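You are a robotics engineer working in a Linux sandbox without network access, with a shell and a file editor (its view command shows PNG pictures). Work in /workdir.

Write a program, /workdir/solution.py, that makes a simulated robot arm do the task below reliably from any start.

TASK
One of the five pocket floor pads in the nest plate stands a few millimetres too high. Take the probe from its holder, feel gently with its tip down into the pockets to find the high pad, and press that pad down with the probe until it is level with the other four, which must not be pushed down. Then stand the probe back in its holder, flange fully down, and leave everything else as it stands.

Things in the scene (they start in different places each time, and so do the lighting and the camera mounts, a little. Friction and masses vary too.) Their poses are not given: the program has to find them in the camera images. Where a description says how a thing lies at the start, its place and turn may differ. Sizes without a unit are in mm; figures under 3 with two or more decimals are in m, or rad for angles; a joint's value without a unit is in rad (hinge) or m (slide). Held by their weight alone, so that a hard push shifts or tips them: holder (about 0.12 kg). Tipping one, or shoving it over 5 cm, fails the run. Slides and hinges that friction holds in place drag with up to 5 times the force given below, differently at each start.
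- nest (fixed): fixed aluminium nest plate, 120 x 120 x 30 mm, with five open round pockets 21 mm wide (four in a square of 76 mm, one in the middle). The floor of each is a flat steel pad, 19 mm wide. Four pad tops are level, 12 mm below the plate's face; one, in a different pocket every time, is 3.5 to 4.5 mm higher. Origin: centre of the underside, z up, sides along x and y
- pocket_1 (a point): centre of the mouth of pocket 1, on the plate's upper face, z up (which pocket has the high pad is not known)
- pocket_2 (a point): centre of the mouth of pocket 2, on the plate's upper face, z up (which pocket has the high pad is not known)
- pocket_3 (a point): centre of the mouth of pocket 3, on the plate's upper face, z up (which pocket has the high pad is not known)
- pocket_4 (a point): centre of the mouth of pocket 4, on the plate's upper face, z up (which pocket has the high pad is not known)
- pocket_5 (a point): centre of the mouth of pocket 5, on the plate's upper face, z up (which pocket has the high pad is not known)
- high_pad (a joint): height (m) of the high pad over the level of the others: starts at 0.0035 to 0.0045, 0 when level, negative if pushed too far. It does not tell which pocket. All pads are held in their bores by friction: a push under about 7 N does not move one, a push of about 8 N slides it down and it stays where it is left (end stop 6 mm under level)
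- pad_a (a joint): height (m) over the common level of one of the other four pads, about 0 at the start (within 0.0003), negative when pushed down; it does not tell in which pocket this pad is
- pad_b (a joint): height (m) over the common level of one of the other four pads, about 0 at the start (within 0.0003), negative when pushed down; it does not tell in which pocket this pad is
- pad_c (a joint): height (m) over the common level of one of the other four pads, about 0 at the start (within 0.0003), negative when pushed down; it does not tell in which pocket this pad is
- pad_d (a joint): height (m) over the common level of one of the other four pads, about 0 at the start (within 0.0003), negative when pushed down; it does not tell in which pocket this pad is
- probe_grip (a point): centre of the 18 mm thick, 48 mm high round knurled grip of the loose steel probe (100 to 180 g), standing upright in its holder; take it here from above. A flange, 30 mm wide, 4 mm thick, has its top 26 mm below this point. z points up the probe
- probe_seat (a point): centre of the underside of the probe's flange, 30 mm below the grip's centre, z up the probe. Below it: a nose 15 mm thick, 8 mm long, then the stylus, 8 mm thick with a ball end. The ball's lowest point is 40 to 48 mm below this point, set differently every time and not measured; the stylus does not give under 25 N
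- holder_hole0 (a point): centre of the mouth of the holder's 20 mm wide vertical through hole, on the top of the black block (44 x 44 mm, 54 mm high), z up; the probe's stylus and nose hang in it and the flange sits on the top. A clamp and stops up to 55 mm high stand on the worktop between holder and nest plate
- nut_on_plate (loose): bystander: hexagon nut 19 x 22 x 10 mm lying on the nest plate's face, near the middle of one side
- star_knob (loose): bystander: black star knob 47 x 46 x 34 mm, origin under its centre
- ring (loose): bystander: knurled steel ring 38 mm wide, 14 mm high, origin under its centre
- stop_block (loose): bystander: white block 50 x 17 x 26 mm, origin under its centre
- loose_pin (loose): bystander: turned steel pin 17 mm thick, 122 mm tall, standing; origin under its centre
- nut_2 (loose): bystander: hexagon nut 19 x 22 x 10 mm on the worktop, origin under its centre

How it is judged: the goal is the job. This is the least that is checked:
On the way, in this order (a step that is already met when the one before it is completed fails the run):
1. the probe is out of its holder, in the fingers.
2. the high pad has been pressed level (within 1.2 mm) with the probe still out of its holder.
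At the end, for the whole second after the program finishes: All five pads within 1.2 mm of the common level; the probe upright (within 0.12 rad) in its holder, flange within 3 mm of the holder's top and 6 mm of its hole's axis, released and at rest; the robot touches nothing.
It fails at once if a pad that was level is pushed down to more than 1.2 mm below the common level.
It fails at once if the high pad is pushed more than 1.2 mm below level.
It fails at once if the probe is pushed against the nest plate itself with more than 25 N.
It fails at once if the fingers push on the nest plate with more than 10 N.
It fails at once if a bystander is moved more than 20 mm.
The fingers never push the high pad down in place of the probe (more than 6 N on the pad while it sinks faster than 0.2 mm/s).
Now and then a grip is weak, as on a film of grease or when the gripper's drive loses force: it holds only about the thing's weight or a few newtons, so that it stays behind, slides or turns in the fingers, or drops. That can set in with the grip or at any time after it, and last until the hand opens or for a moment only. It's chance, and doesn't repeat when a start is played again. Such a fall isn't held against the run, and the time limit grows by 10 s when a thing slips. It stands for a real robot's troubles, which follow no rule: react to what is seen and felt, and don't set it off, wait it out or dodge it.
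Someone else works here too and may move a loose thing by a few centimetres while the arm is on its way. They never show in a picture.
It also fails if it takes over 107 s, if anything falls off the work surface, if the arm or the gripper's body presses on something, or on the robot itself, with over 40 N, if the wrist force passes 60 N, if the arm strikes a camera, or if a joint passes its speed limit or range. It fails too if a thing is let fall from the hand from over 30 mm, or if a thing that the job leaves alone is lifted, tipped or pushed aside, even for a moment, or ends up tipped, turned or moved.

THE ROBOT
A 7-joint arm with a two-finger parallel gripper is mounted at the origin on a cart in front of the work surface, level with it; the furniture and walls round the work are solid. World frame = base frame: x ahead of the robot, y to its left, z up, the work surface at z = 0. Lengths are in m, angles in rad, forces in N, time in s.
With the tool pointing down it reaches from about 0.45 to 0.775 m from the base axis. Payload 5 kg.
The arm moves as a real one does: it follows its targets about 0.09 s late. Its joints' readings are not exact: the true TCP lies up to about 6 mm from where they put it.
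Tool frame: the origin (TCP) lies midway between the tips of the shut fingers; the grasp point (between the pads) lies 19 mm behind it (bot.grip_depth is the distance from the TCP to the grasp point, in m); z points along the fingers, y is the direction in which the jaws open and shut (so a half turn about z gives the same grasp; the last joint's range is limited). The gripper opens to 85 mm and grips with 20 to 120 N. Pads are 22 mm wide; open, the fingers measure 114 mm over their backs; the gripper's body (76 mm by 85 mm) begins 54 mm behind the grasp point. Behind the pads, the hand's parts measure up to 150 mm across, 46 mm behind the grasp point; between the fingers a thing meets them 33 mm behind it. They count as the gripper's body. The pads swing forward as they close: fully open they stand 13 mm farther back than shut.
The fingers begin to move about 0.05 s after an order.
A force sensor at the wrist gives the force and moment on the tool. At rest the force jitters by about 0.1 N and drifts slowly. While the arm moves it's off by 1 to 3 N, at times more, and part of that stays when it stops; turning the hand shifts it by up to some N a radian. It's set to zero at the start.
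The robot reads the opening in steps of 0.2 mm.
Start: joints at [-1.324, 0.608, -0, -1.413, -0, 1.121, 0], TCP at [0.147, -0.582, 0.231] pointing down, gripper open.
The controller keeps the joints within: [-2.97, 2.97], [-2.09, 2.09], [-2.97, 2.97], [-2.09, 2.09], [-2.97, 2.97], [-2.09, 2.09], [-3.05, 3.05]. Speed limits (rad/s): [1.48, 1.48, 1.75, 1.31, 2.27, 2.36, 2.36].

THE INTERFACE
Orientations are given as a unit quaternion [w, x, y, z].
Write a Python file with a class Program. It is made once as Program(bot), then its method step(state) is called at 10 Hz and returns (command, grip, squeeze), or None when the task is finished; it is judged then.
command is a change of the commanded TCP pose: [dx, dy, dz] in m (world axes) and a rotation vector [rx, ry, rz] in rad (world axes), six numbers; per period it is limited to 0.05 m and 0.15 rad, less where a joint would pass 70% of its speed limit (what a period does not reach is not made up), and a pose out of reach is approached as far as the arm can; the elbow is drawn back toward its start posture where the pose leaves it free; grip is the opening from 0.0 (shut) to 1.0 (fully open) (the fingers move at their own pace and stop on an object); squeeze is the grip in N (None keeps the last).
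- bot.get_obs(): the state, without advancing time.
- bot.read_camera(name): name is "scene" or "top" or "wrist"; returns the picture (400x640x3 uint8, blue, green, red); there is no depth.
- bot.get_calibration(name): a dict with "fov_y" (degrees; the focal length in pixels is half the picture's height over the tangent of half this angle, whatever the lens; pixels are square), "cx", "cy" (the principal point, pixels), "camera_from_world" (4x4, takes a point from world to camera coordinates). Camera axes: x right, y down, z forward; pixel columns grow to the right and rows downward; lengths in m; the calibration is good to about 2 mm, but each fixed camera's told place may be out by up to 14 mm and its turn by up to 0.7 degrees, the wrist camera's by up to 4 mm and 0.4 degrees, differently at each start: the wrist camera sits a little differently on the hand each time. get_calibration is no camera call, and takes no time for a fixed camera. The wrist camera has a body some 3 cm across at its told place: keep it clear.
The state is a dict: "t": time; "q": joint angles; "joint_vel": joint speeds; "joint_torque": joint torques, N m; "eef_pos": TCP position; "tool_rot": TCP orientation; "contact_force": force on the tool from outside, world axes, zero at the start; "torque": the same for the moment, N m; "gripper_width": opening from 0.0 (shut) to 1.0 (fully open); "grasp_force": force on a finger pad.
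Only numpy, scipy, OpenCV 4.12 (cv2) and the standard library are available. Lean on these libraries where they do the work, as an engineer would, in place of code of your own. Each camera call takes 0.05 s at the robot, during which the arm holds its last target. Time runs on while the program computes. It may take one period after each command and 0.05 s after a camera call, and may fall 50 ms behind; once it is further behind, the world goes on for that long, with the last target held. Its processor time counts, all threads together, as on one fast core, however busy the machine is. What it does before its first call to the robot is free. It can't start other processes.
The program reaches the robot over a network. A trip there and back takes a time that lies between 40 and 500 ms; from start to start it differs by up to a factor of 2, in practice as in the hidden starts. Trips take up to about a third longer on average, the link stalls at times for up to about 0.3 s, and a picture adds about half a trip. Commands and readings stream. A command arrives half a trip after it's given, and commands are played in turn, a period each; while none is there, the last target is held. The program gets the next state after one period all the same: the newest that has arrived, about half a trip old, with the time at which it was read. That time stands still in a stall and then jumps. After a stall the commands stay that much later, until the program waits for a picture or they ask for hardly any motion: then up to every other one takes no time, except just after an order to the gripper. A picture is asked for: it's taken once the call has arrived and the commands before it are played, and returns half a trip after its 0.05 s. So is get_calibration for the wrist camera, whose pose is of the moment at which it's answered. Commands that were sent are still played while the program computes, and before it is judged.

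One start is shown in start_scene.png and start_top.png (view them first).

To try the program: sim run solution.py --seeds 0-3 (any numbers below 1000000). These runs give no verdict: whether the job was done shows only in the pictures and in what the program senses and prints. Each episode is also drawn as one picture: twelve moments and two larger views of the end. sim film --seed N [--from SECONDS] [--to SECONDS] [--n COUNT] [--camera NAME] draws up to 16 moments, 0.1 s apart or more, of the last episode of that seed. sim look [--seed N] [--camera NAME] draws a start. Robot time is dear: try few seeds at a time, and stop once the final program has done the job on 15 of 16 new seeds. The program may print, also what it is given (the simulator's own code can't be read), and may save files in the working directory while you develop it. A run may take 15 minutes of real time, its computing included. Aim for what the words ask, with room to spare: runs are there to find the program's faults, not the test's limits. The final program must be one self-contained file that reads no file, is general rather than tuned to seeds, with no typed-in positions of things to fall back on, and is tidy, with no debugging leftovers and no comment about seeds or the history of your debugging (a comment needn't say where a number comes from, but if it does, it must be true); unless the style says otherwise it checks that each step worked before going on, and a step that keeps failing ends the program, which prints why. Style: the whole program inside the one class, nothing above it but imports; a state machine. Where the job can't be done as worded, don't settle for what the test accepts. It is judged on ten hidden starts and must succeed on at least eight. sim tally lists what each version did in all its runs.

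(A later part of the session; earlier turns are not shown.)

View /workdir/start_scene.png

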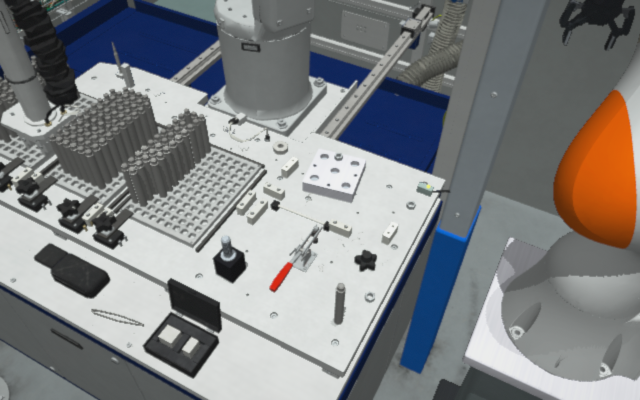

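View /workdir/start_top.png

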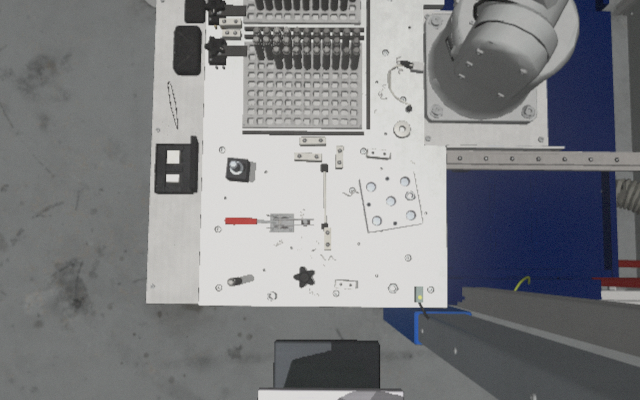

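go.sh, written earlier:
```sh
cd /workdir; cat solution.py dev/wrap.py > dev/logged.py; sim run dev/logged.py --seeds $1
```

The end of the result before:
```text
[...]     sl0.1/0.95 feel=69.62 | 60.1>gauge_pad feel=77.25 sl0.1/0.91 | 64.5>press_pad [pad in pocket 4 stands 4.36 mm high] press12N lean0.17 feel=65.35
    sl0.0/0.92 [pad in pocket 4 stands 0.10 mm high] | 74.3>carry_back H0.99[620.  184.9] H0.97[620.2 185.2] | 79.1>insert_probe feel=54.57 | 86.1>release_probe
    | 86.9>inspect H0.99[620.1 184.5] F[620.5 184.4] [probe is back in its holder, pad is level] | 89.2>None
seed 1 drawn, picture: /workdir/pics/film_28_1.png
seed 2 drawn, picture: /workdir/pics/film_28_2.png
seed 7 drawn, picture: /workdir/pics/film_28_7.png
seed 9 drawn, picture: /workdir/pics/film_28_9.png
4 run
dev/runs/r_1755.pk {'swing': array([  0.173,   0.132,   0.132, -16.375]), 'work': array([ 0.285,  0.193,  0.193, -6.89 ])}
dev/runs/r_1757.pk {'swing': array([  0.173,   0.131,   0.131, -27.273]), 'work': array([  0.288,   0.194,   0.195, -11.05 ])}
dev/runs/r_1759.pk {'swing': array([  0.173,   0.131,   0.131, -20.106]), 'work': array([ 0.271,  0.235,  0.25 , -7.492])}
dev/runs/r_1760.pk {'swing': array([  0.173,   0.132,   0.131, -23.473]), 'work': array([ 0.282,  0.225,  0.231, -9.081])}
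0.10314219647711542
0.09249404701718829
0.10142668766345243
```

```bash
cd /workdir; python3 -c "
import pickle,numpy as np
np.set_printoptions(precision=2,suppress=True)
L,_,_=pickle.load(open('dev/runs/r_1757.pk','rb'))
for st,t,ph in L[:110:5]+L[110::40]: print(round(st['t'],1),ph,st['q'],st['eef_pos'])"
```

View /workdir/pics/film_28_1.png

```text
0.0 survey [-1.32  0.61  0.   -1.41  0.    1.12 -0.  ] [ 0.15 -0.58  0.23]
0.9 swing_in [-1.33  0.59  0.   -1.43 -0.    1.12 -0.02] [ 0.15 -0.58  0.23]
1.4 swing_in [-1.36  0.42  0.04 -1.6  -0.02  1.13 -0.2 ] [ 0.13 -0.51  0.27]
1.9 swing_in [-1.4   0.11  0.09 -1.82 -0.01  1.21 -0.56] [ 0.1  -0.41  0.34]
2.4 swing_in [-1.4  -0.24  0.06 -1.95  0.01  1.43 -0.97] [ 0.07 -0.29  0.41]
2.9 swing_in [-1.33 -0.48  0.   -1.97  0.    1.65 -1.24] [ 0.05 -0.2   0.46]
3.4 swing_in [-1.3  -0.54 -0.   -1.96 -0.    1.72 -1.31] [ 0.05 -0.17  0.48]
3.9 swing_in [-1.26 -0.56  0.19 -1.96  0.1   1.73 -1.08] [ 0.12 -0.14  0.48]
4.4 swing_in [-1.11 -0.69  0.43 -1.96  0.28  1.81 -0.7 ] [ 0.18 -0.01  0.48]
4.9 swing_in [-0.98 -0.85  0.51 -1.96  0.4   1.94 -0.48] [0.16 0.09 0.48]
5.4 swing_in [-0.94 -0.86  0.53 -1.97  0.42  1.93 -0.42] [0.15 0.1  0.47]
5.9 swing_in [-0.92 -0.8   0.66 -2.01  0.47  1.78 -0.31] [0.19 0.12 0.44]
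6.4 swing_in [-0.95 -0.62  0.94 -2.05  0.49  1.5  -0.15] [0.25 0.14 0.37]
6.9 swing_in [-1.32 -0.43  1.46 -2.02  0.45  1.21 -0.05] [0.33 0.15 0.3 ]
7.4 swing_in [-1.81 -0.56  1.87 -1.94  0.6   1.1  -0.18] [0.4  0.15 0.24]
7.9 swing_in [-2.05 -0.74  2.03 -1.82  0.76  1.07 -0.31] [0.47 0.14 0.18]
8.4 calibrate [-2.13 -0.84  2.06 -1.76  0.83  1.08 -0.36] [0.49 0.14 0.15]
9.1 calibrate [-2.12 -0.85  2.05 -1.76  0.86  1.09 -0.37] [0.5  0.14 0.15]
9.6 approach_probe [-2.14 -0.9   2.05 -1.73  0.89  1.1  -0.39] [0.51 0.14 0.14]
10.5 approach_probe [-2.15 -0.9   2.04 -1.73  0.9   1.1  -0.4 ] [0.51 0.14 0.14]
11.4 approach_probe [-2.17 -0.91  2.04 -1.73  0.91  1.11 -0.43] [0.51 0.12 0.14]
11.9 approach_probe [-2.25 -0.98  2.06 -1.56  0.92  1.18 -0.39] [0.56 0.13 0.14]
12.7 approach_probe [-2.31 -1.04  2.06 -1.43  0.94  1.23 -0.35] [0.6  0.14 0.14]
16.7 touch_flange [-2.33 -1.16  2.12 -1.45  1.04  1.13 -0.4 ] [0.6  0.14 0.06]
21.0 lift_probe [-2.3  -1.06  2.04 -1.43  0.97  1.24 -0.37] [0.6  0.14 0.13]
25.8 search_pockets [-2.51 -1.04  1.95 -1.66  0.82  1.01 -0.72] [ 0.55 -0.14  0.14]
30.1 search_pockets [-2.56 -1.06  2.05 -1.68  0.83  0.91 -0.72] [ 0.54 -0.15  0.1 ]
34.3 search_pockets [-2.6  -1.09  2.1  -1.7   0.86  0.85 -0.75] [ 0.54 -0.15  0.07]
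38.5 search_pockets [-2.52 -1.11  2.09 -1.63  0.84  0.91 -0.63] [ 0.56 -0.11  0.07]
42.8 search_pockets [-2.68 -1.15  2.09 -1.53  0.85  0.93 -0.73] [ 0.58 -0.18  0.07]
47.3 gauge_pad [-2.64 -1.12  2.07 -1.59  0.85  0.92 -0.74] [ 0.57 -0.17  0.08]
51.8 press_pad [-2.68 -1.16  2.08 -1.53  0.86  0.93 -0.73] [ 0.58 -0.18  0.07]
55.8 press_pad [-2.68 -1.16  2.09 -1.53  0.87  0.93 -0.73] [ 0.58 -0.18  0.07]
60.1 carry_back [-2.36 -0.99  2.03 -1.59  0.86  1.13 -0.51] [0.57 0.03 0.14]
65.0 insert_probe [-2.33 -1.15  2.11 -1.45  1.04  1.14 -0.4 ] [0.6  0.14 0.06]
69.3 inspect [-2.32 -1.14  2.1  -1.45  1.03  1.16 -0.39] [0.6  0.14 0.08]
```

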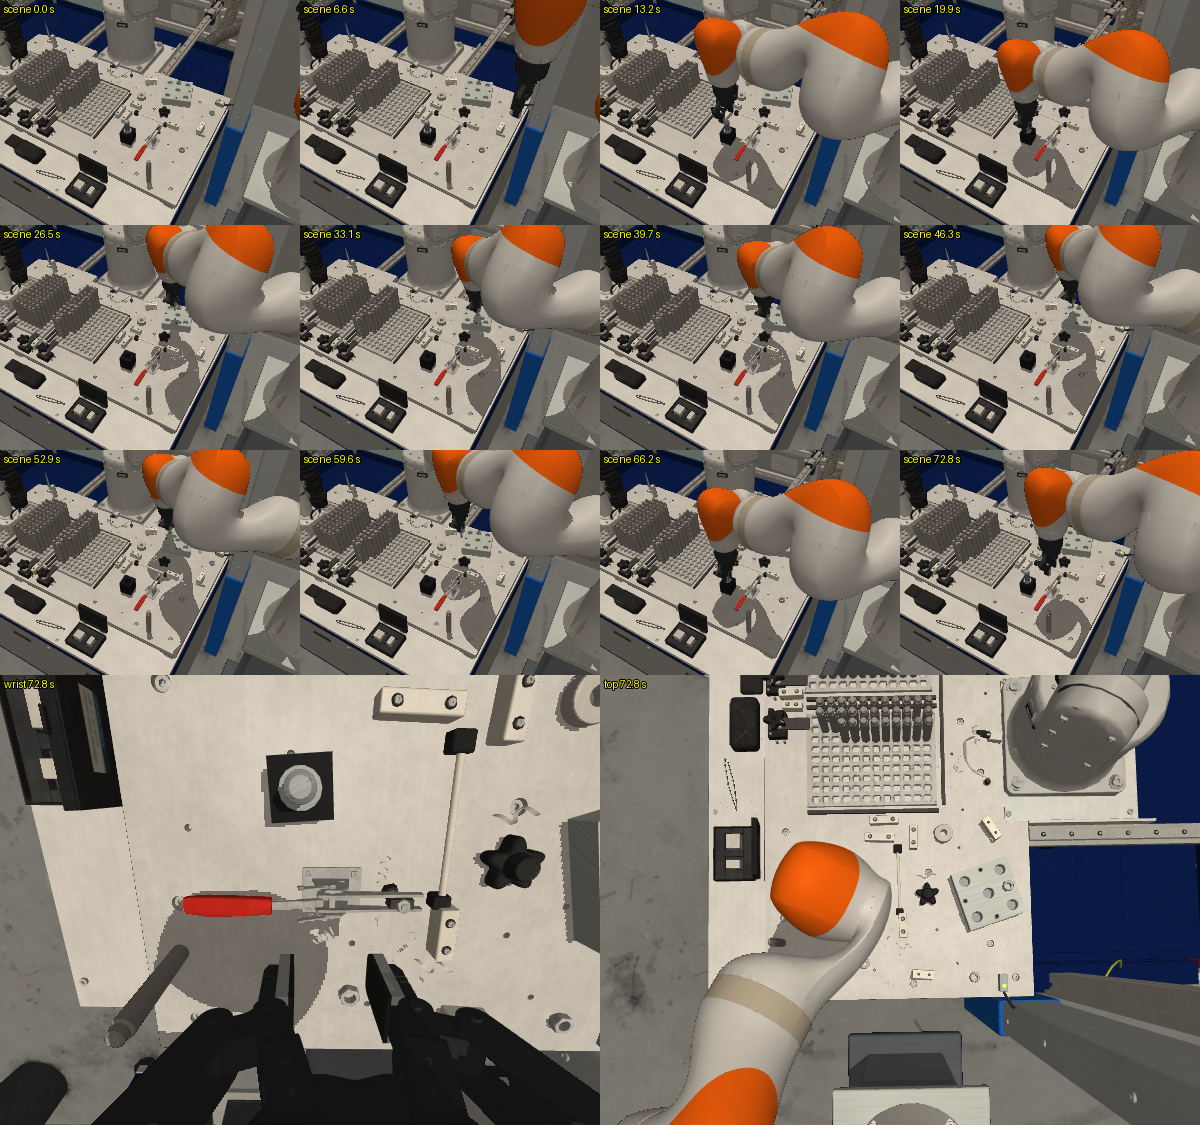

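```bash
cd /workdir; cat > dev/pk.py <<'E'
import pickle,sys,numpy as np
for f in sys.argv[1:]:
    L,_,_=pickle.load(open(f,'rb'));F=np.array([l[0]['contact_force'][2] for l in L]);q=np.array([l[0]['q'] for l in L]);T=np.array([l[0]['t'] for l in L])
    print(f[-7:-3],'q1min %.2f q4min %.2f q6max %.2f q2@6-8s %.2f'%(q[:,0].min(),q[:,3].min(),q[:,5].max(),q[(T>4)&(T<9),1].max()),' '.join('%s@%.0f:%.0f'%(L[i][2][:6],T[i],F[i]+1) for i in range(6,len(F)-6) if F[i]>3 and F[i]==F[i-6:i+7].max() and F[i]!=F[i-1]))
E
python3 dev/pk.py dev/runs/*; python3 dev/pl.py 1757 24 29 1
```

```text
1755 q1min -2.71 q4min -2.01 q6max 1.97 q2@6-8s -0.43 grip_p@19:18 search@30:12 gauge_@47:6 gauge_@51:9 press_@56:12 press_@58:12 insert@72:20
1757 q1min -2.69 q4min -2.05 q6max 1.95 q2@6-8s -0.43 grip_p@19:17 lift_p@20:8 search@29:8 gauge_@44:4 gauge_@48:8 press_@52:12 press_@53:12 press_@54:12 insert@68:21
1759 q1min -2.81 q4min -2.02 q6max 1.93 q2@6-8s -0.42 grip_p@18:20 search@28:6 gauge_@49:6 gauge_@52:8 press_@57:11 press_@58:12 press_@59:11 insert@72:13
1760 q1min -2.74 q4min -2.02 q6max 1.95 q2@6-8s -0.31 grip_p@19:15 search@31:8 gauge_@60:6 gauge_@64:9 press_@69:11 press_@72:11 insert@86:16
24.04 search_p [ 488.92 -120.62  140.  ] z 139.97 [ 0.   1.1 -1.7] w 15.7 g 97 
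24.14 search_p [ 495.54 -123.99  140.  ] z 139.97 [-0.6  1.3 -1.4] w 15.7 g 97 
24.24 search_p [ 502.91 -127.75  140.  ] z 139.95 [-0.   0.5 -1.2] w 15.7 g 97 
24.34 search_p [ 510.67 -131.71  140.  ] z 139.90 [ 0.3 -0.2 -1.4] w 15.7 g 97 
24.44 search_p [ 518.43 -135.67  140.  ] z 139.80 [ 0.2  0.8 -1.5] w 15.7 g 97 
24.54 search_p [ 525.8  -139.43  140.  ] z 139.71 [ 0.6  0.4 -2.2] w 15.7 g 97 
24.64 search_p [ 532.42 -142.8   140.  ] z 139.55 [ 0.4  1.2 -2.2] w 15.7 g 97 
24.74 search_p [ 537.94 -145.62  140.  ] z 139.35 [ 1.   1.4 -2.1] w 15.7 g 97 
24.84 search_p [ 542.09 -147.74  140.  ] z 139.12 [ 0.2  1.  -1.5] w 15.7 g 97 
24.94 search_p [ 544.67 -149.06  140.  ] z 138.89 [ 0.7  1.4 -2.1] w 15.7 g 97 
25.04 search_p [ 545.55 -149.5   140.  ] z 138.68 [ 0.6  1.  -1.5] w 15.7 g 97 
25.14 search_p [ 545.55 -149.5   140.  ] z 138.48 [ 1.2  1.1 -1.2] w 15.7 g 97 
25.24 search_p [ 545.55 -149.5   140.  ] z 138.36 [ 0.7  1.1 -1.5] w 15.7 g 97 
25.34 search_p [ 545.55 -149.5   139.38] z 138.31 [ 0.5  1.2 -1.8] w 15.7 g 97 
25.69 search_p [ 545.55 -149.5   137.54] z 138.33 [ 0.4  1.2 -1.8] w 15.7 g 97 
25.79 search_p [ 545.55 -149.5   134.57] z 138.26 [ 0.3  1.1 -1.8] w 15.7 g 97 
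25.89 search_p [ 545.55 -149.5   130.59] z 137.63 [ 0.2  1.3 -1.5] w 15.7 g 97 
25.99 search_p [ 545.55 -149.5   125.79] z 135.93 [ 0.3  0.7 -1. ] w 15.7 g 97 
26.09 search_p [ 545.55 -149.5   120.36] z 133.08 [ 0.8  0.7 -1.3] w 15.7 g 97 
26.19 search_p [ 545.55 -149.5   114.54] z 129.23 [ 0.3  1.1 -1.6] w 15.7 g 97 
26.29 search_p [ 545.55 -149.5   108.6 ] z 124.54 [ 0.6  0.8 -1.5] w 15.7 g 97 
26.39 search_p [ 545.55 -149.5   102.79] z 119.20 [ 0.   0.8 -1.7] w 15.7 g 97 
26.49 search_p [ 545.55 -149.5    97.36] z 113.45 [ 0.2  1.1 -2.2] w 15.7 g 97 
26.59 search_p [ 545.55 -149.5    92.55] z 107.55 [-0.1  1.7 -2. ] w 15.7 g 97 
26.69 search_p [ 545.55 -149.5    88.58] z 101.75 [-0.3  0.9 -1.1] w 15.7 g 97 
26.79 search_p [ 545.55 -149.5    85.6 ] z 96.48 [ 0.1  1.1 -1.5] w 15.7 g 97 
26.89 search_p [ 545.55 -149.5    83.77] z 91.82 [-0.1  1.3 -1.6] w 15.7 g 97 
26.99 search_p [ 545.55 -149.5    83.15] z 87.72 [ 0.5  1.5 -1.7] w 15.7 g 97 
27.09 search_p [ 545.55 -149.5    81.7 ] z 84.58 [ 0.3  1.1 -1.9] w 15.7 g 97 
27.19 search_p [ 545.55 -149.5    80.25] z 82.53 [ 0.3  1.  -1.9] w 15.7 g 97 
27.29 search_p [ 545.55 -149.5    80.25] z 81.55 [ 0.4  1.1 -1.7] w 15.7 g 97 
27.39 search_p [ 545.55 -149.5    80.25] z 80.28 [ 0.2  1.3 -1.7] w 15.7 g 97 
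27.49 search_p [ 545.55 -149.5    80.25] z 78.95 [ 0.   0.9 -2.1] w 15.7 g 97 
27.59 search_p [ 545.55 -149.5    80.25] z 78.59 [ 0.3  0.8 -1.8] w 15.7 g 97 
27.69 search_p [ 545.55 -149.5    80.25] z 78.58 [ 0.2  1.1 -1.5] w 15.7 g 97 
27.79 search_p [ 545.55 -149.5    79.95] z 78.58 [ 0.4  1.  -1.5] w 15.7 g 97 
27.89 search_p [ 545.55 -149.5    79.65] z 78.58 [ 0.2  1.  -1.5] w 15.7 g 97 
27.99 search_p [ 545.55 -149.5    79.37] z 78.56 [ 0.3  1.1 -1.5] w 15.7 g 97 
28.09 search_p [ 545.55 -149.5    79.14] z 78.33 [ 0.3  0.9 -1.4] w 15.7 g 97 
28.19 search_p [ 545.55 -149.5    78.84] z 78.03 [ 0.5  1.1 -1.6] w 15.7 g 97 
28.29 search_p [ 545.55 -149.5    78.56] z 77.75 [ 0.7  0.6 -1.5] w 15.7 g 97 
28.39 search_p [ 545.55 -149.5    78.32] z 77.51 [ 0.7  0.5 -1.5] w 15.7 g 97 
28.49 search_p [ 545.55 -149.5    78.04] z 77.23 [ 0.5  0.5 -1.4] w 15.7 g 97 
28.59 search_p [ 545.55 -149.5    77.77] z 76.96 [ 0.4  0.9 -0.5] w 15.7 g 97 
28.69 search_p [ 545.55 -149.5    78.73] z 76.77 [0.  1.4 2.4] w 15.7 g 98 
28.79 search_p [ 545.55 -149.5    78.73] z 76.60 [-0.1  2.   6.3] w 15.7 g 98 
28.89 search_p [ 545.55 -149.5    78.73] z 76.51 [-0.4  2.3  7.2] w 15.7 g 98 
28.99 search_p [ 545.55 -149.5    81.41] z 76.93 [ 0.4  1.  -0.8] w 15.7 g 98
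```

```bash
cd /workdir; python3 -c "
import pickle,numpy as np
np.set_printoptions(precision=2,suppress=True)
for n in (1760,1759):
  L,_,_=pickle.load(open('dev/runs/r_%d.pk'%n,'rb'))
  for st,t,ph in L[33:92:3]: print(round(st['t'],1),ph,st['q'],st['eef_pos'],t)"
```

```text
3.8 swing_in [-1.3  -0.54  0.05 -1.96  0.03  1.72 -1.25] [ 0.07 -0.17  0.48] [ 0.14 -0.11  0.48]
4.1 swing_in [-1.25 -0.56  0.19 -1.96  0.1   1.73 -1.07] [ 0.12 -0.13  0.48] [ 0.18 -0.03  0.48]
4.4 swing_in [-1.17 -0.63  0.36 -1.96  0.21  1.77 -0.83] [ 0.17 -0.06  0.48] [0.17 0.05 0.48]
4.7 swing_in [-1.1  -0.74  0.47 -1.96  0.32  1.85 -0.65] [0.18 0.02 0.48] [0.15 0.09 0.48]
5.0 swing_in [-1.03 -0.85  0.51 -1.96  0.4   1.93 -0.53] [0.16 0.08 0.48] [0.15 0.1  0.48]
5.3 swing_in [-0.95 -0.87  0.51 -1.96  0.41  1.95 -0.45] [0.15 0.1  0.48] [0.16 0.11 0.47]
5.6 swing_in [-0.88 -0.83  0.53 -1.97  0.41  1.9  -0.37] [0.16 0.11 0.47] [0.19 0.12 0.45]
5.9 swing_in [-0.85 -0.79  0.61 -1.99  0.43  1.82 -0.29] [0.18 0.11 0.45] [0.22 0.13 0.41]
6.2 swing_in [-0.85 -0.71  0.73 -2.01  0.45  1.68 -0.19] [0.21 0.13 0.42] [0.27 0.15 0.37]
6.5 swing_in [-0.87 -0.56  0.92 -2.02  0.44  1.5  -0.07] [0.25 0.14 0.39] [0.32 0.16 0.33]
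6.8 swing_in [-1.01 -0.37  1.22 -2.    0.36  1.3   0.08] [0.3  0.16 0.34] [0.38 0.17 0.28]
7.1 swing_in [-1.32 -0.31  1.56 -1.97  0.33  1.2   0.12] [0.34 0.16 0.31] [0.44 0.18 0.23]
7.4 swing_in [-1.63 -0.41  1.81 -1.92  0.42  1.15  0.02] [0.38 0.17 0.28] [0.48 0.18 0.2 ]
7.7 swing_in [-1.87 -0.57  1.97 -1.84  0.57  1.13 -0.11] [0.43 0.17 0.24] [0.52 0.18 0.17]
8.0 swing_in [-2.01 -0.7   2.04 -1.76  0.68  1.12 -0.19] [0.47 0.17 0.21] [0.55 0.18 0.15]
8.3 swing_in [-2.08 -0.79  2.07 -1.7   0.75  1.13 -0.24] [0.5  0.17 0.19] [0.56 0.18 0.14]
8.6 calibrate [-2.11 -0.83  2.07 -1.67  0.79  1.14 -0.26] [0.51 0.17 0.18] [0.56 0.18 0.14]
9.3 calibrate [-2.11 -0.85  2.05 -1.66  0.81  1.15 -0.27] [0.51 0.17 0.18] [0.52 0.17 0.17]
9.6 calibrate [-2.11 -0.86  2.04 -1.66  0.83  1.16 -0.29] [0.52 0.17 0.17] [0.55 0.17 0.15]
9.9 approach_probe [-2.16 -0.93  2.07 -1.59  0.87  1.16 -0.29] [0.54 0.17 0.15] [0.55 0.18 0.14]
3.7 swing_in [-1.28 -0.54  0.09 -1.96  0.05  1.72 -1.2 ] [ 0.08 -0.16  0.48] [ 0.14 -0.11  0.48]
4.0 swing_in [-1.23 -0.58  0.25 -1.96  0.14  1.74 -1.  ] [ 0.14 -0.12  0.48] [ 0.18 -0.03  0.48]
4.3 swing_in [-1.13 -0.65  0.4  -1.96  0.25  1.79 -0.75] [ 0.18 -0.04  0.48] [0.17 0.05 0.48]
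4.6 swing_in [-1.04 -0.76  0.49 -1.96  0.34  1.87 -0.58] [0.17 0.04 0.48] [0.15 0.09 0.48]
4.9 swing_in [-0.95 -0.84  0.51 -1.96  0.4   1.93 -0.45] [0.16 0.09 0.48] [0.15 0.1  0.48]
5.2 swing_in [-0.86 -0.83  0.51 -1.96  0.39  1.92 -0.36] [0.15 0.1  0.48] [0.16 0.11 0.47]
5.5 swing_in [-0.82 -0.8   0.55 -1.98  0.4   1.86 -0.3 ] [0.16 0.11 0.47] [0.19 0.12 0.45]
5.8 swing_in [-0.86 -0.77  0.64 -2.    0.44  1.78 -0.27] [0.19 0.12 0.45] [0.23 0.13 0.41]
6.1 swing_in [-0.9  -0.69  0.79 -2.02  0.47  1.64 -0.2 ] [0.23 0.13 0.41] [0.27 0.14 0.37]
6.4 swing_in [-0.99 -0.54  1.02 -2.01  0.46  1.45 -0.1 ] [0.27 0.14 0.37] [0.33 0.15 0.33]
6.7 swing_in [-1.24 -0.43  1.35 -1.99  0.44  1.29 -0.05] [0.33 0.15 0.33] [0.39 0.15 0.28]
7.0 swing_in [-1.56 -0.45  1.65 -1.94  0.48  1.2  -0.08] [0.37 0.15 0.3 ] [0.45 0.15 0.23]
7.3 swing_in [-1.85 -0.57  1.87 -1.87  0.59  1.16 -0.19] [0.42 0.15 0.25] [0.5  0.14 0.2 ]
7.6 swing_in [-2.05 -0.7   1.99 -1.78  0.7   1.14 -0.28] [0.47 0.14 0.22] [0.54 0.13 0.17]
7.9 swing_in [-2.16 -0.81  2.05 -1.69  0.78  1.14 -0.34] [0.51 0.13 0.19] [0.56 0.12 0.15]
8.2 swing_in [-2.23 -0.88  2.07 -1.63  0.83  1.15 -0.37] [0.54 0.12 0.17] [0.57 0.12 0.14]
8.5 calibrate [-2.25 -0.91  2.07 -1.61  0.85  1.16 -0.38] [0.55 0.12 0.16] [0.57 0.12 0.14]
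9.0 calibrate [-2.24 -0.92  2.05 -1.61  0.86  1.17 -0.39] [0.55 0.12 0.16] [0.55 0.12 0.15]
9.3 calibrate [-2.26 -0.94  2.06 -1.59  0.88  1.17 -0.4 ] [0.55 0.12 0.15] [0.57 0.12 0.14]
9.6 approach_probe [-2.29 -0.98  2.07 -1.55  0.91  1.18 -0.4 ] [0.57 0.12 0.14] [0.57 0.12 0.14]
```

```bash
cd /workdir; PYTHONPATH=dev python3 - <<'E'
from ed import Ed
rep=Ed()
rep('''        """Folds the arm to pass the cell's corner post, and unfolds it over the bench."""''','''        """Folds the arm to pass the cell's corner post, and unfolds it over the bench.

        Unfolding from well to the left brings the elbow out on the side away from the post.
        """''')
rep("(folded_radius, 0.6, folded_z, 0.0)","(folded_radius, 0.65, folded_z, 0.0)")
rep('''        for start, end, duration in zip(legs, legs[1:], (2.6, 1.8, 3.4)):
            for share in self.ease(duration):
                radius, azimuth, z, self.yaw = start + share * (end - start)
''','''        for start, end, duration, lag in zip(legs, legs[1:], (2.6, 1.8, 3.4), (1, 1, 3)):
            for share in self.ease(duration):
                radius, azimuth, z, self.yaw = start + np.power(share, [1, lag, 1, 1]) * (end - start)
''')
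rep('''        yield from self.confirm_holder("approach_probe")
''','''        yield from self.confirm_holder("approach_probe")
        yield from self.settle()
''')
rep("[-0.003, 0.002]","[-0.003, 0.0035]")
rep("self.POCKET_DEPTH - 0.002)","self.POCKET_DEPTH - 0.0022)")
rep("self.face_z - 0.0063","self.face_z - 0.0066")
rep("0.0016, 0.00045","0.0018, 0.0005")
rep('''        yield from self.confirm_holder("carry_back")
''','''        self.measure_slide((yield from self.confirm_holder("carry_back")))
''')
rep('''        self.measure_slide((yield from self.wrist_view()))
        reach =''','''        reach =''')
rep('''nobody has moved the holder."""
        score, seen = self.find_holder((yield from self.wrist_view()))
''','''nobody has moved the holder; returns the view."""
        view = yield from self.wrist_view()
        score, seen = self.find_holder(view)
''')
rep('''where it was", remedy)
''','''where it was", remedy)
        return view
''')
rep("# of the wrist; further right the elbow nears the post","# of the wrist, for the post and the first joint's range")
w=Ed('dev/wrap.py')
w("        if m==s.finger_edges: s.P('cam%s/%.2f'%((r[0]*1e3).round(1),r[1]))\n","")
E
mkdir -p dev/old; mv dev/runs/* dev/old; sh dev/go.sh 10-17;  python3 dev/clear.py dev/runs/*; python3 dev/pk.py dev/runs/*
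```

```text
seed 10: ran (63.23 s, 0.72 s of it while the program computed)
  peaks (forces smoothed over 0.04 s; joint_speed as a share of its limit): {'wrist_N': 14.38, 'joint_speed': 0.7}
  printed:
    /workdir/dev/runs/r_1915.pk
    N0.88 | 0.0>swing_in | 8.3>calibrate | 9.5>approach_probe H0.99[592.9 222.6] F[592.7 222.3] H0.88[593.6 223.4] | 13.2>touch_flange feel=53.95 | 17.9>grip_probe
    | 19.0>lift_probe | 20.6>find_nest N0.88 nest[ 566. -153.] nut[  3. -37.] | 23.4>resume | 23.4>search_pockets feel=73.55 feel=65.46 | 34.8>gauge_pad
    feel=73.52 | 38.9>press_pad [pad in pocket 0 stands 3.93 mm high] press8N lean0.17 feel=61.62 [pad in pocket 0 stands 0.10 mm high] | 47.9>carry_back
    H1.00[592.9 222.7] H0.97[592.9 223. ] | 53.1>insert_probe feel=54.67 | 58.6>release_probe | 59.1>inspect H0.99[593.1 222.2] F[593.4 222.7] [probe is back in its holder, pad is level] | 61.4>None
seed 11: ran (76.63 s, 0.71 s of it while the program computed)
  peaks (forces smoothed over 0.04 s; joint_speed as a share of its limit): {'wrist_N': 21.28, 'joint_speed': 0.7}
  printed:
    /workdir/dev/runs/r_1916.pk
    N0.89 | 0.0>swing_in | 8.4>calibrate | 9.7>approach_probe H0.99[624.9 133.4] F[625.7 133.4] H0.86[626.  134.4] | 13.7>touch_flange feel=53.9 | 19.3>grip_probe
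    | 20.5>lift_probe | 22.1>find_nest N0.90 nest[ 515. -138.] nut[ -4. -41.] | 24.6>resume | 24.6>search_pockets feel=77.37 feel=None | 36.6>search_pockets
    feel=None | 42.0>search_pockets feel=68.92 | 46.8>gauge_pad feel=77.28 | 51.2>press_pad [pad in pocket 2 stands 3.65 mm high] press12N lean0.17 feel=65.47
    [pad in pocket 2 stands 0.20 mm high] | 60.3>carry_back H1.00[625.2 133.8] H0.96[625.2 133.8] | 65.3>insert_probe feel=54.76 | 71.6>release_probe
    | 72.4>inspect H0.99[625.5 133.3] F[625.2 132.8] [probe is back in its holder, pad is level] | 74.7>None
seed 12: ran (73.9 s, 0.72 s of it while the program computed)
  peaks (forces smoothed over 0.04 s; joint_speed as a share of its limit): {'wrist_N': 19.49, 'joint_speed': 0.6}
  printed:
    /workdir/dev/runs/r_1918.pk
    N0.79 | 0.0>swing_in | 8.5>calibrate | 9.3>approach_probe H0.99[641.3 143.3] F[641.3 142.5] H0.90[642.2 143.7] | 13.0>touch_flange feel=53.82 | 19.1>grip_probe
    | 20.4>lift_probe | 22.1>find_nest N0.88 nest[ 513. -115.] nut[ -1. -39.] | 24.7>resume | 24.7>search_pockets feel=75.78 feel=None | 38.1>search_pockets
    feel=67.98 | 42.6>gauge_pad feel=75.71 | 47.3>press_pad [pad in pocket 1 stands 4.27 mm high] press12N lean0.09 feel=63.88 [pad in pocket 1 stands 0.17 mm high] | 57.2>carry_back
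    H1.00[641.4 143.2] H0.97[641.3 143.5] | 61.6>insert_probe feel=54.55 | 68.8>release_probe | 69.6>inspect H0.99[641.4 142.7] F[641.8 142.9] [probe is back in its holder, pad is level] | 71.9>None
seed 13: ran (85.31 s, 0.82 s of it while the program computed)
  peaks (forces smoothed over 0.04 s; joint_speed as a share of its limit): {'wrist_N': 14.87, 'joint_speed': 0.7}
  printed:
    /workdir/dev/runs/r_1919.pk
    N0.83 | 0.0>swing_in | 8.3>calibrate | 9.3>approach_probe H0.99[646.1 177.2] H0.99[645.8 176.7] F[645.9 176.8] H0.86[647.5 177.8] | 13.9>touch_flange
    feel=53.67 | 18.8>grip_probe [the grip is weak] | 20.0>release_probe | 20.3>grip_probe | 21.4>lift_probe | 23.0>find_nest N0.91 nest[ 583. -125.] nut[ -1. -42.] | 25.6>resume | 25.6>search_pockets
    feel=73.33 feel=None | 37.8>search_pockets feel=None | 42.8>search_pockets feel=None | 47.8>search_pockets feel=None | 52.9>search_pockets feel=65.82 | 56.8>gauge_pad
    feel=73.56 | 60.9>press_pad [pad in pocket 4 stands 4.26 mm high] press13N lean0.08 feel=61.71 [pad in pocket 4 stands 0.15 mm high] | 70.3>carry_back
    H0.99[645.9 177.2] H0.96[646.  177.3] | 74.8>insert_probe feel=54.42 | 80.5>release_probe | 81.2>inspect H0.99[645.9 176.6] F[646.1 176.5] [probe is back in its holder, pad is level] | 83.5>None
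seed 14: ran (67.18 s, 0.69 s of it while the program computed)
  peaks (forces smoothed over 0.04 s; joint_speed as a share of its limit): {'wrist_N': 17.76, 'joint_speed': 0.7}
  printed:
    /workdir/dev/runs/r_1948.pk
    N0.86 | 0.0>swing_in | 8.3>calibrate | 9.2>approach_probe H0.98[649.5 204.9] F[649.5 203.8] H0.87[650.9 205.8] | 12.8>touch_flange feel=53.66 | 17.9>grip_probe
    | 19.1>lift_probe | 20.7>find_nest N0.85 nest[ 567. -149.] nut[  1. -39.] | 23.5>resume | 23.5>search_pockets feel=77.32 feel=None | 34.5>search_pockets
    feel=69.63 | 38.3>gauge_pad feel=77.26 | 42.5>press_pad [pad in pocket 1 stands 4.37 mm high] press13N lean0.19 feel=65.51 [pad in pocket 1 stands 0.25 mm high] | 51.9>carry_back
    H0.99[649.5 205. ] H0.94[649.7 205.3] | 56.6>insert_probe feel=54.53 | 62.4>release_probe | 63.1>inspect H0.99[649.8 204.4] F[650.  204.8] [probe is back in its holder, pad is level] | 65.4>None
seed 15: ran (71.1 s, 0.68 s of it while the program computed)
  peaks (forces smoothed over 0.04 s; joint_speed as a share of its limit): {'wrist_N': 19.31, 'joint_speed': 0.7}
  printed:
    /workdir/dev/runs/r_1956.pk
    N0.77 | 0.0>swing_in | 8.3>calibrate | 9.2>approach_probe H0.99[599.8 150.2] F[599.7 149.7] H0.88[600.1 151.3] | 12.7>touch_flange feel=54.04 | 17.4>grip_probe
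    | 18.6>lift_probe | 20.2>find_nest N0.89 nest[ 557. -121.] nut[ -0. -37.] | 22.4>resume | 22.4>search_pockets feel=74.96 feel=None | 34.0>search_pockets
    feel=None | 38.9>search_pockets feel=66.92 | 43.1>gauge_pad feel=74.92 | 47.1>press_pad [pad in pocket 2 stands 4.00 mm high] press12N lean0.09 feel=63.13
    [pad in pocket 2 stands 0.21 mm high] | 56.2>carry_back H0.99[599.3 150.5] H0.96[599.2 150.8] | 60.9>insert_probe feel=54.87 | 66.5>release_probe
    | 67.0>inspect H0.99[599.8 149.8] F[599.5 150.2] [probe is back in its holder, pad is level] | 69.3>None
seed 16: ran (84.25 s, 0.69 s of it while the program computed)
  peaks (forces smoothed over 0.04 s; joint_speed as a share of its limit): {'wrist_N': 21.99, 'joint_speed': 0.7}
  printed:
    /workdir/dev/runs/r_1964.pk
    N0.81 | 0.0>swing_in | 8.3>calibrate | 9.2>approach_probe H0.99[608.2 217.1] F[608.6 217.5] H0.79[609.2 218.6] | 12.9>touch_flange feel=53.93 | 18.0>grip_probe
    | 19.2>lift_probe | 20.8>find_nest N0.86 nest[ 514. -123.] nut[ -1. -39.] | 23.6>resume | 23.6>search_pockets feel=74.2 feel=None | 35.9>search_pockets
    feel=None | 41.0>search_pockets feel=None | 46.2>search_pockets feel=None | 51.4>search_pockets feel=66.93 | 55.2>gauge_pad feel=74.51 | 59.3>press_pad [pad in pocket 4 stands 4.43 mm high]
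    press12N lean0.13 feel=62.62 [pad in pocket 4 stands 0.11 mm high] | 68.8>carry_back H0.99[608.3 217.9] H0.95[608.4 218.1] | 73.5>insert_probe feel=54.76
    | 79.5>release_probe | 80.1>inspect H0.99[608.4 217.3] F[608.4 217. ] [probe is back in its holder, pad is level] | 82.5>None
seed 17: ran (66.16 s, 0.69 s of it while the program computed)
  peaks (forces smoothed over 0.04 s; joint_speed as a share of its limit): {'wrist_N': 13.89, 'joint_speed': 0.7}
  printed:
    /workdir/dev/runs/r_1972.pk
    N0.86 | 0.0>swing_in | 8.3>calibrate | 9.2>approach_probe H0.99[604.9 181.4] F[605.9 180.7] H0.82[605.9 182.4] | 12.6>touch_flange feel=53.93 | 17.3>grip_probe
    | 18.5>lift_probe | 20.1>find_nest N0.89 nest[ 523. -163.] nut[ -0. -38.] | 22.6>resume | 22.6>search_pockets feel=75.25 feel=None | 34.4>search_pockets
    feel=67.02 | 38.6>gauge_pad feel=75.21 | 42.6>press_pad [pad in pocket 1 stands 3.81 mm high] press12N lean0.24 feel=63.42 [pad in pocket 1 stands 0.22 mm high] | 51.5>carry_back
    H1.00[605.3 181.6] H0.97[605.3 182.1] | 56.1>insert_probe feel=54.63 | 61.5>release_probe | 62.1>inspect H0.99[605.5 181. ] F[605.  180.5] [probe is back in its holder, pad is level] | 64.4>None
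seed 10 drawn, picture: /workdir/pics/film_36_10.png
seed 11 drawn, picture: /workdir/pics/film_36_11.png
seed 12 drawn, picture: /workdir/pics/film_36_12.png
seed 13 drawn, picture: /workdir/pics/film_36_13.png
seed 14 drawn, picture: /workdir/pics/film_36_14.png
seed 15 drawn, picture: /workdir/pics/film_36_15.png
seed 16 drawn, picture: /workdir/pics/film_36_16.png
seed 17 drawn, picture: /workdir/pics/film_36_17.png
8 run
dev/runs/r_1915.pk {'swing': array([  0.173,   0.131,   0.131, -28.798]), 'work': array([ 0.29 ,  0.217,  0.224, -7.535])}
dev/runs/r_1916.pk {'swing': array([  0.173,   0.133,   0.132, -20.086]), 'work': array([ 0.285,  0.173,  0.173, -5.932])}
dev/runs/r_1918.pk {'swing': array([  0.173,   0.131,   0.131, -20.918]), 'work': array([ 0.297,  0.185,  0.185, -7.28 ])}
dev/runs/r_1919.pk {'swing': array([  0.173,   0.131,   0.131, -30.757]), 'work': array([ 0.273,  0.235,  0.241, -9.182])}
dev/runs/r_1948.pk {'swing': array([  0.173,   0.131,   0.131, -26.193]), 'work': array([ 0.293,  0.219,  0.227, -8.736])}
dev/runs/r_1956.pk {'swing': array([  0.173,   0.131,   0.131, -26.743]), 'work': array([ 0.278,  0.214,  0.221, -8.267])}
dev/runs/r_1964.pk {'swing': array([  0.173,   0.131,   0.131, -28.97 ]), 'work': array([  0.286,   0.178,   0.177, -10.081])}
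dev/runs/r_1972.pk {'swing': array([  0.173,   0.131,   0.131, -24.707]), 'work': array([ 0.297,  0.185,  0.185, -8.075])}
0.10314219647711542
0.09249404701718829
0.10142668766345243
1915 q1min -2.67 q4min -2.03 q6max 1.94 q2@6-8s -0.34 grip_p@18:14 search@31:8 gauge_@35:5 gauge_@39:7 press_@44:7 press_@44:7 press_@45:7 insert@58:14
1916 q1min -2.71 q4min -2.04 q6max 1.96 q2@6-8s -0.42 grip_p@19:16 lift_p@21:8 search@31:11 gauge_@47:6 gauge_@51:9 press_@55:12 press_@57:12 press_@60:5 insert@72:22
1918 q1min -2.60 q4min -2.02 q6max 1.96 q2@6-8s -0.55 grip_p@19:18 search@32:10 gauge_@43:6 press_@47:9 press_@52:12 press_@53:12 press_@55:12 press_@57:4 releas@69:21
1919 q1min -2.80 q4min -2.01 q6max 1.98 q2@6-8s -0.51 grip_p@19:14 grip_p@21:7 search@33:8 gauge_@57:5 gauge_@61:11 press_@66:12 press_@70:4 insert@80:16
1948 q1min -2.64 q4min -2.01 q6max 1.95 q2@6-8s -0.53 grip_p@18:18 search@29:9 gauge_@38:4 gauge_@42:10 press_@47:11 press_@48:11 press_@49:11 insert@62:19
1956 q1min -2.76 q4min -2.04 q6max 1.98 q2@6-8s -0.54 grip_p@18:16 search@29:9 gauge_@43:5 gauge_@47:7 press_@52:12 insert@66:17
1964 q1min -2.70 q4min -2.03 q6max 1.95 q2@6-8s -0.51 grip_p@18:20 search@31:11 gauge_@55:6 gauge_@59:13 press_@63:12 press_@65:12 press_@66:12 insert@79:23
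1972 q1min -2.60 q4min -2.04 q6max 1.98 q2@6-8s -0.54 grip_p@17:13 search@30:8 gauge_@39:5 gauge_@43:7 press_@47:12 press_@47:12 press_@48:12 press_@49:12 insert@61:13
```

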